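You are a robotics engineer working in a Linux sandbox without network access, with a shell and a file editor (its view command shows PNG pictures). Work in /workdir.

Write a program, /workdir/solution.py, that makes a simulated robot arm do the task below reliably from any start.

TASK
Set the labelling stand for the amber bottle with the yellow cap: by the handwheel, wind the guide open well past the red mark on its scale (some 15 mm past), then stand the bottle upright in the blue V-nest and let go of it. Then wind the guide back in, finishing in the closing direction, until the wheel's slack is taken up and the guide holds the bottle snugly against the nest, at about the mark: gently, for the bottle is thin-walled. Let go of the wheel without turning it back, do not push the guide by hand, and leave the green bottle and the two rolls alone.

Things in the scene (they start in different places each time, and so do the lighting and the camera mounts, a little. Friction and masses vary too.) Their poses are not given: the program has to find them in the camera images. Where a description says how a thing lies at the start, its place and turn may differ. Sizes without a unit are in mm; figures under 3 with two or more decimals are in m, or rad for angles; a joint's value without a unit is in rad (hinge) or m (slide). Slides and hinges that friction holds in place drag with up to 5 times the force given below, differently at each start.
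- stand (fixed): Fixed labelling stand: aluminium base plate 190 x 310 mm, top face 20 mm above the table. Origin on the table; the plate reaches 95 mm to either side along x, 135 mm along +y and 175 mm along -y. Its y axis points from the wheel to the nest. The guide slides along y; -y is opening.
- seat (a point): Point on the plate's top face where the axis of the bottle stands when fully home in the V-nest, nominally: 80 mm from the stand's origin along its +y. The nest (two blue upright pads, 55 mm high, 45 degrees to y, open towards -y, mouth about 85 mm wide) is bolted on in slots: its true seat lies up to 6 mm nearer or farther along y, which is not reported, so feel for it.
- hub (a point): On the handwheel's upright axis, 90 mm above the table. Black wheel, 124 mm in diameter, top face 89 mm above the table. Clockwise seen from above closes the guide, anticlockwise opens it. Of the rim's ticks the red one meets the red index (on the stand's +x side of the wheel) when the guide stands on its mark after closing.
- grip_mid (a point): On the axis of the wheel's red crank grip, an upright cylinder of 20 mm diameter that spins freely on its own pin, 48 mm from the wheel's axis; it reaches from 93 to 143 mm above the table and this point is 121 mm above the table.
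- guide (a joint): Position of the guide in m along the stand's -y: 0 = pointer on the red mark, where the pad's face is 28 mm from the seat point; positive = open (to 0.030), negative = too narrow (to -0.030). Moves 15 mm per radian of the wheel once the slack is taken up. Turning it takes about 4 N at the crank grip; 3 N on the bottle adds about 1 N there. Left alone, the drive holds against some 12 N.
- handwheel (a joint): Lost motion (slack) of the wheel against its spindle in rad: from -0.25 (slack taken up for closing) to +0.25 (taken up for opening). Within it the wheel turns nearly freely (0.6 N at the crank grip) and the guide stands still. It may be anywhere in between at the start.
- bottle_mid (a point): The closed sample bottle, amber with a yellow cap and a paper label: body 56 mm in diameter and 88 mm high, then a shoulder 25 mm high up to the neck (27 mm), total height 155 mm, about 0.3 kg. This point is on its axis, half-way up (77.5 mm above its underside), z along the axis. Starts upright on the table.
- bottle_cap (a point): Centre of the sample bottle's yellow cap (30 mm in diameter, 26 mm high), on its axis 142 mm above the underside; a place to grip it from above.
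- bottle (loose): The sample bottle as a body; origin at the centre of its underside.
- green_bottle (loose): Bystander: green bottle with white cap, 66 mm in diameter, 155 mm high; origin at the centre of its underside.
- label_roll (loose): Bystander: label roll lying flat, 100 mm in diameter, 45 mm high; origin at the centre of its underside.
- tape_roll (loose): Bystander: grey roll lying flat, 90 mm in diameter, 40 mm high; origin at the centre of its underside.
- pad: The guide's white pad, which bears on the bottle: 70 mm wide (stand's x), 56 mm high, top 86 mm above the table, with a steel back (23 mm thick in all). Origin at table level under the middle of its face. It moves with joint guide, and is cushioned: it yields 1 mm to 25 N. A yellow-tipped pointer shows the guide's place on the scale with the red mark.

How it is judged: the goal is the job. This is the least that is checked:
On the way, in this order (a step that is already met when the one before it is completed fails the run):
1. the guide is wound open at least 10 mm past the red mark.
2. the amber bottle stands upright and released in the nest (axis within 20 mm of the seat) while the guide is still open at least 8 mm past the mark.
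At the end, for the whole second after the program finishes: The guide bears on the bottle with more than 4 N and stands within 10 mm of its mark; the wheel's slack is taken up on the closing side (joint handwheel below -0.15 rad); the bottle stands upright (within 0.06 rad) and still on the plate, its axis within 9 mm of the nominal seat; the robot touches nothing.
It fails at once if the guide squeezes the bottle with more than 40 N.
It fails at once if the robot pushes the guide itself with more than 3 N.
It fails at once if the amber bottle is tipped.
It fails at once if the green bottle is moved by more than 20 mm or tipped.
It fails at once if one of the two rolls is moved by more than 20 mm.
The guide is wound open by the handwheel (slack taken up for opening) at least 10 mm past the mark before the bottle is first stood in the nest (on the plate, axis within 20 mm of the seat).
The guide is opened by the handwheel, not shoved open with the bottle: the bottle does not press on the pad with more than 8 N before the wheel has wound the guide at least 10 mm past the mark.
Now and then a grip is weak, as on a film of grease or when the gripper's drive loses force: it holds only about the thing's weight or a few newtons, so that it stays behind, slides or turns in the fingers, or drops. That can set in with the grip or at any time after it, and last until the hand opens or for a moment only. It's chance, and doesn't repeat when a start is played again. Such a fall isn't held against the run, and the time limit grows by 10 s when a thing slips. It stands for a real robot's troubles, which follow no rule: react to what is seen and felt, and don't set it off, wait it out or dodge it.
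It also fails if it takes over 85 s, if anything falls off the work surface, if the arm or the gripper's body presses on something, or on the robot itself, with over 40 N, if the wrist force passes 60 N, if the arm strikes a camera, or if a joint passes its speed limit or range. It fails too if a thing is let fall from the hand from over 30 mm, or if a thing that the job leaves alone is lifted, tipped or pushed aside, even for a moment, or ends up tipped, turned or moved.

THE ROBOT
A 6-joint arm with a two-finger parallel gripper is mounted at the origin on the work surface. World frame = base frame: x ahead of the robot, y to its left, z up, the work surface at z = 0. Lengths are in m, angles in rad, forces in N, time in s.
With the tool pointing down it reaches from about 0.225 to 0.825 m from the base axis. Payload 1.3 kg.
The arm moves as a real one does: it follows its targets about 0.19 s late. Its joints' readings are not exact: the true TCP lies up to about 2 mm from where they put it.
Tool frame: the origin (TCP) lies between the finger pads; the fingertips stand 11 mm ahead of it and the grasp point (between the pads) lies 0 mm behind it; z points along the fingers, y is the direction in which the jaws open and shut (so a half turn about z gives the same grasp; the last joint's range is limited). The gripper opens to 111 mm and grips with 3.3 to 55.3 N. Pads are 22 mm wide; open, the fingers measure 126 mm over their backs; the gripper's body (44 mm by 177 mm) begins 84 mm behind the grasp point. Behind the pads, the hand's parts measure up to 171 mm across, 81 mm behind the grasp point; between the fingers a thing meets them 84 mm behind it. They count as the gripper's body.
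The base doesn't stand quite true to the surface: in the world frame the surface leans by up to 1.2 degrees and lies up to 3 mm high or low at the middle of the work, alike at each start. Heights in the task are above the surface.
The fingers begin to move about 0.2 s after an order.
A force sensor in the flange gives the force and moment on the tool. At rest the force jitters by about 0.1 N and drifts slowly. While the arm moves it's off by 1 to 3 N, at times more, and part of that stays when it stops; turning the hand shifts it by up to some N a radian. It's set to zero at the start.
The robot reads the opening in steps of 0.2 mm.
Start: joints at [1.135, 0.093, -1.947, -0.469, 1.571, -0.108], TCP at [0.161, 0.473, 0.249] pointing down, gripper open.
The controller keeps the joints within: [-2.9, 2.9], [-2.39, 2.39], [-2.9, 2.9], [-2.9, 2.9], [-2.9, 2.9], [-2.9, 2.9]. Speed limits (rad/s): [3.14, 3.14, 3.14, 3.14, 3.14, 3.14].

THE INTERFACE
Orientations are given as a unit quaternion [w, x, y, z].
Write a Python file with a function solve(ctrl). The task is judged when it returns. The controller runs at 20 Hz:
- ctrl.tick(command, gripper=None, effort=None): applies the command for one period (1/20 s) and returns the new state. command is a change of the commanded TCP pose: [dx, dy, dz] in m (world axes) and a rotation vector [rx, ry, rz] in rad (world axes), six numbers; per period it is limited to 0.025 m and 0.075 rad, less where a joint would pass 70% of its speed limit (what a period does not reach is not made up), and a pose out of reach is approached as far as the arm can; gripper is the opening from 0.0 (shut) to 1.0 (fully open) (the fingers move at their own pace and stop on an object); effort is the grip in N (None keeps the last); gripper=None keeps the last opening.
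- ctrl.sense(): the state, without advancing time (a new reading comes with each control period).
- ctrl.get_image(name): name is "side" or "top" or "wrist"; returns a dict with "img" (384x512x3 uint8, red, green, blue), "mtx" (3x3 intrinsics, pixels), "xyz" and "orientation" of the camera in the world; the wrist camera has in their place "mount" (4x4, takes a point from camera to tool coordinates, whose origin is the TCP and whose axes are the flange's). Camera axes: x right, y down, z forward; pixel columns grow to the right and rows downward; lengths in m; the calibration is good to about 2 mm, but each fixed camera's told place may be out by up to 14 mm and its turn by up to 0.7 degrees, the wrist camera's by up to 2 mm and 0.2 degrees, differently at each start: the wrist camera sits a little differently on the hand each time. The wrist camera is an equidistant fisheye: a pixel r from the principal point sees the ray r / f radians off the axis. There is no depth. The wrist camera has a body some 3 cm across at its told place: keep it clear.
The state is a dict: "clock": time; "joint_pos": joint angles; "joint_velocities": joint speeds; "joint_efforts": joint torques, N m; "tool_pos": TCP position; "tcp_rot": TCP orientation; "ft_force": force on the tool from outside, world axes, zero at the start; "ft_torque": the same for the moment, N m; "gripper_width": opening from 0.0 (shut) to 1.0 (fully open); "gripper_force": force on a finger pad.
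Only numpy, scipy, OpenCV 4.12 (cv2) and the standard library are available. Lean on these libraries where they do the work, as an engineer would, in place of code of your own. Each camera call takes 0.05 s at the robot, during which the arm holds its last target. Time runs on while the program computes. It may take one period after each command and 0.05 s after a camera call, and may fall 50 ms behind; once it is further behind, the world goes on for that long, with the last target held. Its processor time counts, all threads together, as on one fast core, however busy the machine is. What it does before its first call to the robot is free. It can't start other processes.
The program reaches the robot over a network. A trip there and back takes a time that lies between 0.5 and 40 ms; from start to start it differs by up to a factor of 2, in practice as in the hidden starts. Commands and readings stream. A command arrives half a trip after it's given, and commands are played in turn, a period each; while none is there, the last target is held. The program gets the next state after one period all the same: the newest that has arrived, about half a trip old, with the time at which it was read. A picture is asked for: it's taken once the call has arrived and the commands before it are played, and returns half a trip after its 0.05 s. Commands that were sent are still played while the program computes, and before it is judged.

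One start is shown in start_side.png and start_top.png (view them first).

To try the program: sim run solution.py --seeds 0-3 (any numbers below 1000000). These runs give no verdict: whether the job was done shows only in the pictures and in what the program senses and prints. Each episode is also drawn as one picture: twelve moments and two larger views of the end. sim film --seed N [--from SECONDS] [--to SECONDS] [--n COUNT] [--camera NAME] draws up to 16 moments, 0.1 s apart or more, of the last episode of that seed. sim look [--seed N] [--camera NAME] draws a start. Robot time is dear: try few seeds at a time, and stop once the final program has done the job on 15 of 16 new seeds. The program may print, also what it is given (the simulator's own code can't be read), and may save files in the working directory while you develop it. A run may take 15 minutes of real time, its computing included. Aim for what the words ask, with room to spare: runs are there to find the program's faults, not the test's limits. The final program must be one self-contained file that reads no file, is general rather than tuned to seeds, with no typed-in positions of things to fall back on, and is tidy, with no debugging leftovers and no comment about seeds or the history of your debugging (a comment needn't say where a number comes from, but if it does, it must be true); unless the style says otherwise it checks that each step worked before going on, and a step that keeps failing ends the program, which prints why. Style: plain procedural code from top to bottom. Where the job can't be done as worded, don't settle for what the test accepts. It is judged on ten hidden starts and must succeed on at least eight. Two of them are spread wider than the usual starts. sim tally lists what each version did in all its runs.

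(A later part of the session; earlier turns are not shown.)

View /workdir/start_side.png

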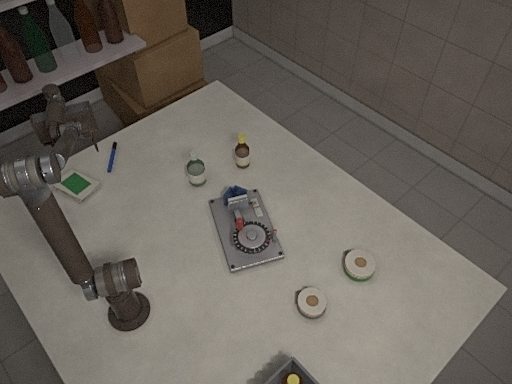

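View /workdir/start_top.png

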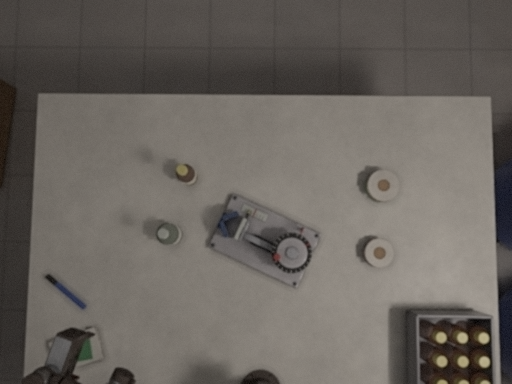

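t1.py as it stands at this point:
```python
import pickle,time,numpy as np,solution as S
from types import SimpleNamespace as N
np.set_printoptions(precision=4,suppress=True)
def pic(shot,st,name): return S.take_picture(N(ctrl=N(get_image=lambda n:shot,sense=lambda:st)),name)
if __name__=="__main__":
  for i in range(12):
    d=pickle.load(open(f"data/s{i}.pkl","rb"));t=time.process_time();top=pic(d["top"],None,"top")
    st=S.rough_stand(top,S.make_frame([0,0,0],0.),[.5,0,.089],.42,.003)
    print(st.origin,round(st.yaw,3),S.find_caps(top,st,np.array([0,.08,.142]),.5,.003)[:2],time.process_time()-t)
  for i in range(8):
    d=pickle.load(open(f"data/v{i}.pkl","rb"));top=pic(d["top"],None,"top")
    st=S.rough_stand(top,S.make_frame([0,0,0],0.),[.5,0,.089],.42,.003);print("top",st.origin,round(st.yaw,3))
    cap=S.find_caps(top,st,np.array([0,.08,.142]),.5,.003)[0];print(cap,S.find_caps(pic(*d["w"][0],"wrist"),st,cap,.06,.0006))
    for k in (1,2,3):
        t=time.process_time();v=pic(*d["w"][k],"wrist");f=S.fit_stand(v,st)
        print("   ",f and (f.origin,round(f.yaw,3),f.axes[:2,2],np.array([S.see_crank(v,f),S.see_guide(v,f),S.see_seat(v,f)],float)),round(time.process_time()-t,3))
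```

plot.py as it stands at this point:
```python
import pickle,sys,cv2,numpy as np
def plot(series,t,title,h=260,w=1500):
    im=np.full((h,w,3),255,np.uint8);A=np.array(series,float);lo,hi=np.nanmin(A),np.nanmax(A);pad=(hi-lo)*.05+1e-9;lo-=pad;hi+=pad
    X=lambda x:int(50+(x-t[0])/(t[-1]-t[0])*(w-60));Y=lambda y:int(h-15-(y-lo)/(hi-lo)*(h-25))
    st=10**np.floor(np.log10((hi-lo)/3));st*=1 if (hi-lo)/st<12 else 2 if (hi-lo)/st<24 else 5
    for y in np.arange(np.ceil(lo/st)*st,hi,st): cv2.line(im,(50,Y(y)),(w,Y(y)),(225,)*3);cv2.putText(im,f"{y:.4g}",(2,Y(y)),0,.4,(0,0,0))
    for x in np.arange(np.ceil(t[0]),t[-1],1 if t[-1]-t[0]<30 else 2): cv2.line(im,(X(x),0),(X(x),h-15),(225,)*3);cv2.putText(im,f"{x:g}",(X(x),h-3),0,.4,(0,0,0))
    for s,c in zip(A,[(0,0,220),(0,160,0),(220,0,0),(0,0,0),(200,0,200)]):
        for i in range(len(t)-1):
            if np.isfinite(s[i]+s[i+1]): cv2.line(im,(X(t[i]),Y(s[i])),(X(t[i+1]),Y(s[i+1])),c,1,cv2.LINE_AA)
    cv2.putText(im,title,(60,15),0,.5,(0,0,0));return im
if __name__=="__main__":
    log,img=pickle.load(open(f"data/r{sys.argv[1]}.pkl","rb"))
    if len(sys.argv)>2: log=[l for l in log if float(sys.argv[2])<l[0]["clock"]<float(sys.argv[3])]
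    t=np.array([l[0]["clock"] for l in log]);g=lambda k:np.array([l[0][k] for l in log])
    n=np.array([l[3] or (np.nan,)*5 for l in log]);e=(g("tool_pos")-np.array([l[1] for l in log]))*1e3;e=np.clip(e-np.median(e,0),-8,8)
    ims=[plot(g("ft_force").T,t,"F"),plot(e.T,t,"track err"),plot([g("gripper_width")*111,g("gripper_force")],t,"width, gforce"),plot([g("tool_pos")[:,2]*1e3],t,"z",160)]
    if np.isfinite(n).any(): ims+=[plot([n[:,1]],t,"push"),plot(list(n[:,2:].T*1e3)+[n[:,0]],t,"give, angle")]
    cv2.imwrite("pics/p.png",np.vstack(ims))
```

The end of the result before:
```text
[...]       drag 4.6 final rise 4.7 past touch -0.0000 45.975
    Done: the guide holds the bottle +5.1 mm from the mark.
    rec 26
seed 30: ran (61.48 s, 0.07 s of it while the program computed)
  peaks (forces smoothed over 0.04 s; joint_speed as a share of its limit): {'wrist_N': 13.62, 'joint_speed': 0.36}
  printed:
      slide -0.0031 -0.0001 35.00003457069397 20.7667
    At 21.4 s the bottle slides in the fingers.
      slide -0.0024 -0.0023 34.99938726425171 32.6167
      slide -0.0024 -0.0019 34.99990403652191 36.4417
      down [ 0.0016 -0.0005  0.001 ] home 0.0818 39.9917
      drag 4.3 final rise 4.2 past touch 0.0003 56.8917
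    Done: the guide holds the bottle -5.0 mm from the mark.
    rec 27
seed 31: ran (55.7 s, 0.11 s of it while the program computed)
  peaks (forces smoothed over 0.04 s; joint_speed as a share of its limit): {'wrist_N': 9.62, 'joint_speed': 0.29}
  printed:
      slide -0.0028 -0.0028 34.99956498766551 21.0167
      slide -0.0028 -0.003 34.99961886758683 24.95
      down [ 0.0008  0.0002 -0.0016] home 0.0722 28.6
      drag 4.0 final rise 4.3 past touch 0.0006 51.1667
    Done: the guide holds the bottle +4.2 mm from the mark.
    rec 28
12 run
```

```bash
cd /workdir; grep -A12 "seed 31:" o1 | tail -8; python3 plot.py 28 34 53; cat > t4.py <<'E'
from t1 import *
import cv2
W=S.make_frame([0,0,0],0.)
for i in range(12):
    d=pickle.load(open(f"data/s{i}.pkl","rb"));o=[]
    for n in("top","side"):
        v=pic(d[n],None,n);st=S.rough_stand(v,W,[.5,0,.089],.42,.003)
        o+=[st and (st.origin[:2].round(3),round(float(st.yaw),2),[S.to_world(st,c)[:2].round(3) for c in S.lone_caps(v,st)])]
    print(o)
for r in range(4,29):
    log,img=pickle.load(open(f"data/r{r}.pkl","rb"))
    top=pic(img[0][1],None,"top");h,sc=S.find_dark_ring(top,W,np.array([.5,0,.089]),.42,.003,.046,.062);st=S.rough_stand(top,W,[.5,0,.089],.42,.003)
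    cap=S.lone_caps(top,st);ye=S.tint(S.sample(top,st,S.grid(cap[0],.006,.006,.003)),"yellow").mean();re=S.tint(S.sample(top,st,S.grid(cap[0],.006,.006,.003)),"red").mean()
    v=pic(*img[1][1:],"wrist");s2=S.find_dark_ring(v,st,S.HUB,.05,.001,.046,.062)[1];f=S.fit_stand(v,S.rough_stand(v,st,S.HUB,.05,.001))
    scr=[round(float(S.find_dark_ring(v,f,s,.014,.0004,-1,.006)[1]),2) for s in S.SCREWS]
    ns=sum(1 for n,i,s in img if n=="wrist" and abs(S.to_frame(f,s["tool_pos"])[1]+.03)<.04 and S.to_frame(f,s["tool_pos"])[2]>.2)
    print(r,"ring %.2f %.2f"%(sc,s2),"cap",len(cap),"%.3f %.3f"%(ye,re),"r %.2f"%np.linalg.norm(S.to_world(st,cap[0])[:2]),scr,"surveys",ns,"yaw %.2f"%f.yaw,"qmax",np.abs([l[0]["joint_pos"] for l in log]).max(0).round(1), "minq3",np.abs([l[0]["joint_pos"][2] for l in log]).min().round(2))
E
python3 t4.py
```

View /workdir/pics/p.png

```text
      slide -0.0028 -0.0028 34.99956498766551 21.0167
      slide -0.0028 -0.003 34.99961886758683 24.95
      down [ 0.0008  0.0002 -0.0016] home 0.0722 28.6
    survey [ 0.6277 -0.0056  0.    ] 0.135 [-0.006 -0.017] crank 4.417 guide 0.0137 False 32.2333 [array([0.00234214, 0.07333143, 0.162     ])]
      dials [ 3.62  3.65  3.67 11.55  9.86  3.17] 38.8167
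      drag 4.0 final rise 4.3 past touch 0.0006 51.1667
      dials [2.72 3.15 3.18 4.2  3.41 8.31] 51.25
    survey [ 6.273e-01 -5.600e-03  3.000e-04] 0.135 [-0.    -0.016] crank 3.183 guide 0.0035 False 54.325 [array([-1.63934426e-05,  7.70416862e-02,  1.62000000e-01])]
[(array([0.572, 0.143]), 0.03, [array([0.367, 0.33 ])]), (array([0.574, 0.11 ]), 0.01, [array([0.373, 0.302])])]
[(array([ 0.624, -0.041]), 0.1, [array([0.599, 0.298])]), (array([ 0.633, -0.032]), 0.1, [array([0.611, 0.313])])]
[(array([ 0.61, -0.07]), 0.01, [array([0.553, 0.205])]), (array([ 0.61 , -0.067]), 0.01, [array([0.553, 0.198])])]
[(array([ 0.587, -0.069]), -0.39, [array([0.599, 0.285])]), (array([ 0.563, -0.075]), -0.39, [array([0.578, 0.28 ])])]
[(array([0.565, 0.037]), -0.16, [array([0.652, 0.222])]), (array([0.558, 0.025]), -0.15, [array([0.646, 0.215])])]
[(array([ 0.493, -0.028]), 0.04, [array([0.518, 0.299])]), (array([ 0.49 , -0.025]), 0.06, [array([0.518, 0.318])])]
[(array([ 0.532, -0.019]), 0.35, [array([0.584, 0.273])]), (array([ 0.538, -0.008]), 0.37, [array([0.603, 0.295])])]
[(array([ 0.645, -0.013]), -0.09, [array([0.491, 0.197])]), (array([ 0.633, -0.004]), -0.1, [])]
[(array([0.504, 0.009]), 0.3, [array([0.544, 0.23 ])]), (array([ 0.493, -0.006]), 0.32, [array([0.537, 0.216])])]
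[(array([ 0.476, -0.111]), 0.31, [array([0.463, 0.339])]), (array([ 0.441, -0.109]), 0.33, [array([0.435, 0.348])])]
[(array([ 0.495, -0.095]), -0.26, [array([0.527, 0.197])]), (array([ 0.517, -0.091]), -0.23, [])]
[(array([ 0.51 , -0.056]), -0.12, [array([0.41 , 0.197])]), (array([ 0.51 , -0.044]), -0.12, [array([0.413, 0.217])])]
4 ring 0.76 0.70 cap 1 0.098 0.013 r 0.49 [0.78, 0.84, 0.85, 0.81] surveys 4 yaw 0.02 qmax [1.1 0.5 2.2 0.9 1.6 0.7] minq3 1.49
5 ring 0.73 0.67 cap 1 0.085 0.035 r 0.59 [0.87, 0.91, 0.79, 0.88] surveys 4 yaw -0.00 qmax [1.1 0.6 2.2 0.8 1.6 0.4] minq3 1.48
6 ring 0.73 0.72 cap 1 0.094 0.027 r 0.64 [0.87, 0.9, 0.91, 0.88] surveys 3 yaw 0.33 qmax [1.1 0.6 2.3 0.9 1.6 0.7] minq3 1.36
7 ring 0.78 0.69 cap 1 0.101 0.024 r 0.69 [0.91, 0.86, 0.91, 0.85] surveys 3 yaw -0.16 qmax [1.1 0.7 2.2 0.9 1.6 0.4] minq3 1.19
8 ring 0.71 0.69 cap 1 0.096 0.023 r 0.53 [0.89, 0.9, 0.86, 0.87] surveys 3 yaw -0.11 qmax [1.1 0.6 2.2 0.8 1.6 0.5] minq3 1.33
9 ring 0.69 0.68 cap 1 0.083 0.030 r 0.60 [0.85, 0.87, 0.86, 0.91] surveys 4 yaw 0.05 qmax [1.1 0.5 2.3 0.9 1.6 0.5] minq3 1.54
10 ring 0.68 0.69 cap 1 0.075 0.034 r 0.57 [0.81, 0.78, 0.82, 0.88] surveys 4 yaw 0.31 qmax [1.1 0.4 2.4 0.9 1.6 0.9] minq3 1.81
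11 ring 0.74 0.70 cap 1 0.100 0.019 r 0.59 [0.91, 0.86, 0.88, 0.89] surveys 2 yaw 0.30 qmax [1.1 0.5 2.3 0.9 1.6 0.6] minq3 1.54
12 ring 0.69 0.63 cap 1 0.102 0.007 r 0.56 [0.9, 0.86, 0.87, 0.86] surveys 3 yaw -0.26 qmax [1.1 0.4 2.3 0.9 1.6 0.6] minq3 1.61
13 ring 0.73 0.68 cap 1 0.095 0.004 r 0.45 [0.81, 0.89, 0.9, 0.88] surveys 4 yaw -0.12 qmax [1.1 0.4 2.3 0.9 1.6 0.5] minq3 1.75
14 ring 0.81 0.77 cap 1 0.084 0.026 r 0.68 [0.87, 0.76, 0.86, 0.87] surveys 3 yaw 0.05 qmax [1.1 0.6 2.3 0.9 1.6 0.6] minq3 1.3
15 ring 0.69 0.64 cap 1 0.099 0.020 r 0.63 [0.93, 0.87, 0.91, 0.79] surveys 3 yaw -0.22 qmax [1.1 0.7 2.2 0.8 1.6 1.1] minq3 1.24
16 ring 0.68 0.69 cap 1 0.075 0.034 r 0.57 [0.81, 0.78, 0.82, 0.88] surveys 4 yaw 0.31 qmax [1.1 0.4 2.4 0.9 1.6 0.9] minq3 1.66
17 ring 0.78 0.68 cap 1 0.067 0.031 r 0.66 [0.88, 0.85, 0.81, 0.87] surveys 3 yaw -0.68 qmax [1.1 0.6 2.2 0.9 1.6 1.1] minq3 1.32
18 ring 0.73 0.65 cap 1 0.087 0.028 r 0.61 [0.9, 0.92, 0.81, 0.84] surveys 3 yaw -0.07 qmax [1.1 0.5 2.4 1.  1.6 0.6] minq3 1.48
19 ring 0.74 0.72 cap 1 0.086 0.027 r 0.64 [0.89, 0.89, 0.88, 0.82] surveys 3 yaw -0.58 qmax [1.1 0.5 2.2 0.9 1.6 1.1] minq3 1.4
20 ring 0.75 0.70 cap 1 0.093 0.030 r 0.61 [0.88, 0.85, 0.84, 0.84] surveys 4 yaw 0.32 qmax [1.1 0.5 2.2 0.8 1.6 0.6] minq3 1.49
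21 ring 0.75 0.68 cap 1 0.090 0.021 r 0.54 [0.9, 0.91, 0.86, 0.87] surveys 3 yaw -0.15 qmax [1.1 0.4 2.3 1.  1.6 0.6] minq3 1.69
22 ring 0.62 0.56 cap 1 0.082 0.033 r 0.50 [0.89, 0.9, 0.86, 0.76] surveys 3 yaw 0.10 qmax [1.1 0.5 2.3 0.8 1.6 0.7] minq3 1.66
23 ring 0.73 0.67 cap 1 0.100 0.006 r 0.45 [0.9, 0.86, 0.88, 0.82] surveys 3 yaw -0.44 qmax [1.1 0.3 2.3 0.9 1.6 0.8] minq3 1.7
24 ring 0.68 0.66 cap 1 0.092 0.018 r 0.55 [0.88, 0.87, 0.82, 0.86] surveys 3 yaw -0.51 qmax [1.1 0.6 2.2 0.8 1.6 1.3] minq3 1.19
25 ring 0.71 0.67 cap 1 0.080 0.043 r 0.59 [0.9, 0.9, 0.87, 0.76] surveys 3 yaw -0.14 qmax [1.1 0.6 2.1 0.7 1.6 0.5] minq3 1.15
26 ring 0.72 0.71 cap 1 0.085 0.016 r 0.71 [0.85, 0.87, 0.73, 0.88] surveys 3 yaw -0.13 qmax [1.1 0.7 2.2 0.9 1.6 0.6] minq3 1.1
27 ring 0.69 0.66 cap 1 0.092 0.015 r 0.60 [0.86, 0.79, 0.9, 0.8] surveys 4 yaw 0.53 qmax [1.1 0.5 2.3 1.  1.6 0.8] minq3 1.46
28 ring 0.76 0.67 cap 1 0.095 0.040 r 0.58 [0.9, 0.72, 0.88, 0.82] surveys 3 yaw 0.14 qmax [1.1 0.6 2.2 0.8 1.6 0.5] minq3 1.47
Traceback (most recent call last):
  File "/workdir/plot.py", line 16, in <module>
    n=np.array([l[3] or (np.nan,)*5 for l in log]);e=(g("tool_pos")-np.array([l[1] for l in log]))*1e3;e=np.clip(e-np.median(e,0),-8,8)
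ValueError: setting an array element with a sequence. The requested array has an inhomogeneous shape after 1 dimensions. The detected shape was (376,) + inhomogeneous part.
```

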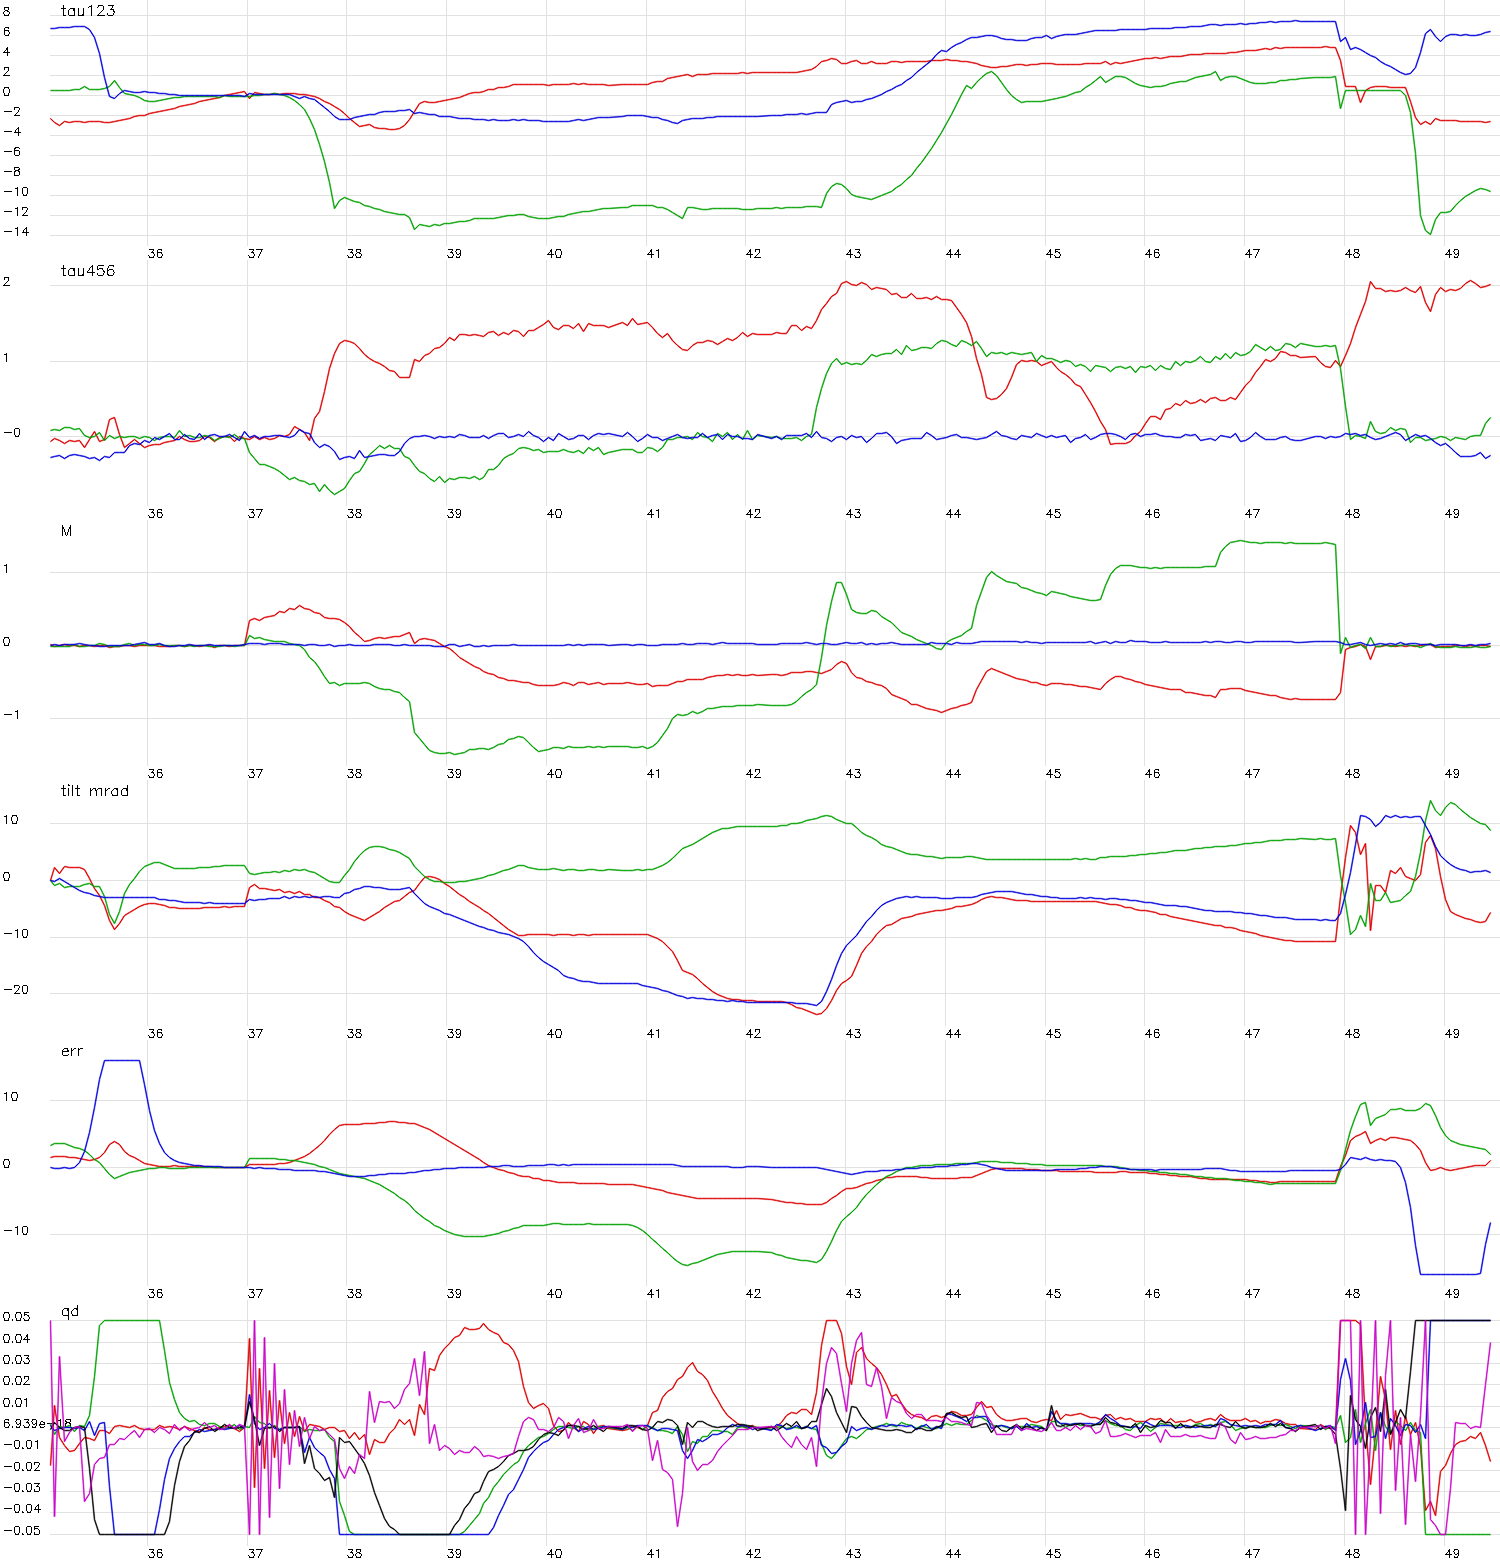

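```bash
cd /workdir; sed -i 's/(np.nan,)\*5/(np.nan,)*6/; s/plot(list(n\[:,2:\].T\*1e3)+\[n\[:,0\]\],t,"give, angle")/plot(list(n[:,2:5].T*1e3),t,"give"),plot([n[:,0],n[:,5]],t,"ordered, felt")/; s/,-8,8)/,-25,25)/' plot.py; python3 plot.py 28 34 53.5;  grep dials o1
```

View /workdir/pics/p.png

```text
      dials [ 4.47  4.44  4.46 23.34 15.97 -5.24] 12.8167
      dials [ 3.59  3.6   3.6  10.55  8.66  4.41] 50.1
      dials [3.08 3.15 3.15 3.81 2.48 8.72] 57.15
      dials [ 4.47  4.46  4.46 23.47 16.79 -5.31] 12.875
      dials [ 2.87  2.98  2.97  1.06 -0.94  4.94] 40.9333
      dials [ 2.43  2.48  2.48 -6.36 -5.08  9.17] 46.5667
      dials [ 4.47  4.43  4.45 23.21 15.64 -4.65] 13.575
      dials [ 2.89  3.02  3.    1.56 -0.16  4.57] 41.8583
      dials [ 2.33  2.43  2.41 -7.32 -6.99  8.71] 49.4417
      dials [ 4.47  4.47  4.48 23.67 17.01 -5.18] 13.2833
      dials [2.97 3.05 3.05 2.23 2.51 4.05] 42.2
      dials [ 2.46  2.53  2.52 -5.67 -4.95  8.81] 48.2833
      dials [ 4.47  4.48  4.47 23.56 16.76 -4.59] 12.7333
      dials [3.21 3.21 3.16 3.9  4.4  4.89] 38.85
      dials [ 2.76  2.84  2.79 -1.67 -0.79  8.98] 45.0833
      dials [ 4.47  4.45  4.47 23.55 15.74 -4.72] 14.1667
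      dials [3.5  3.5  3.48 8.68 7.95 4.02] 41.025
      dials [3.05 3.12 3.11 3.13 2.07 9.1 ] 47.175
      dials [ 4.47  4.46  4.46 23.35 15.87 -4.38] 13.5667
      dials [3.23 3.23 3.21 4.69 3.92 4.3 ] 41.575
      dials [ 2.72  2.84  2.83 -1.09 -1.84  9.33] 48.625
      dials [ 4.47  4.36  4.36 21.92 13.62 -3.99] 13.6833
      dials [ 4.57  4.58  4.59 25.33 18.33 -4.72] 15.1667
      dials [3.03 3.12 3.14 3.56 4.   4.72] 46.3
      dials [ 2.5   2.57  2.57 -4.94 -4.4   9.29] 52.8333
      dials [ 4.47  4.47  4.47 23.53 16.15 -4.11] 13.6333
      dials [3.39 3.53 3.52 9.26 9.14 4.56] 40.1167
      dials [ 2.85  2.99  2.98  1.16 -1.56  9.51] 47.6
      dials [ 4.47  4.47  4.48 23.75 17.45 -3.98] 13.8667
      dials [ 3.63  3.71  3.7  12.06 12.08  4.58] 39.825
      dials [3.16 3.25 3.24 5.08 6.36 9.26] 46.075
      dials [ 4.47  4.4   4.43 23.   14.12 -5.11] 12.4333
      dials [2.98 3.04 3.04 2.17 1.31 4.85] 51.0917
      dials [ 2.48  2.56  2.57 -5.02 -5.4   8.52] 56.975
      dials [ 4.47  4.42  4.42 22.87 15.   -4.03] 12.2833
      dials [ 3.62  3.65  3.67 11.55  9.86  3.17] 38.8167
      dials [2.72 3.15 3.18 4.2  3.41 8.31] 51.25
```

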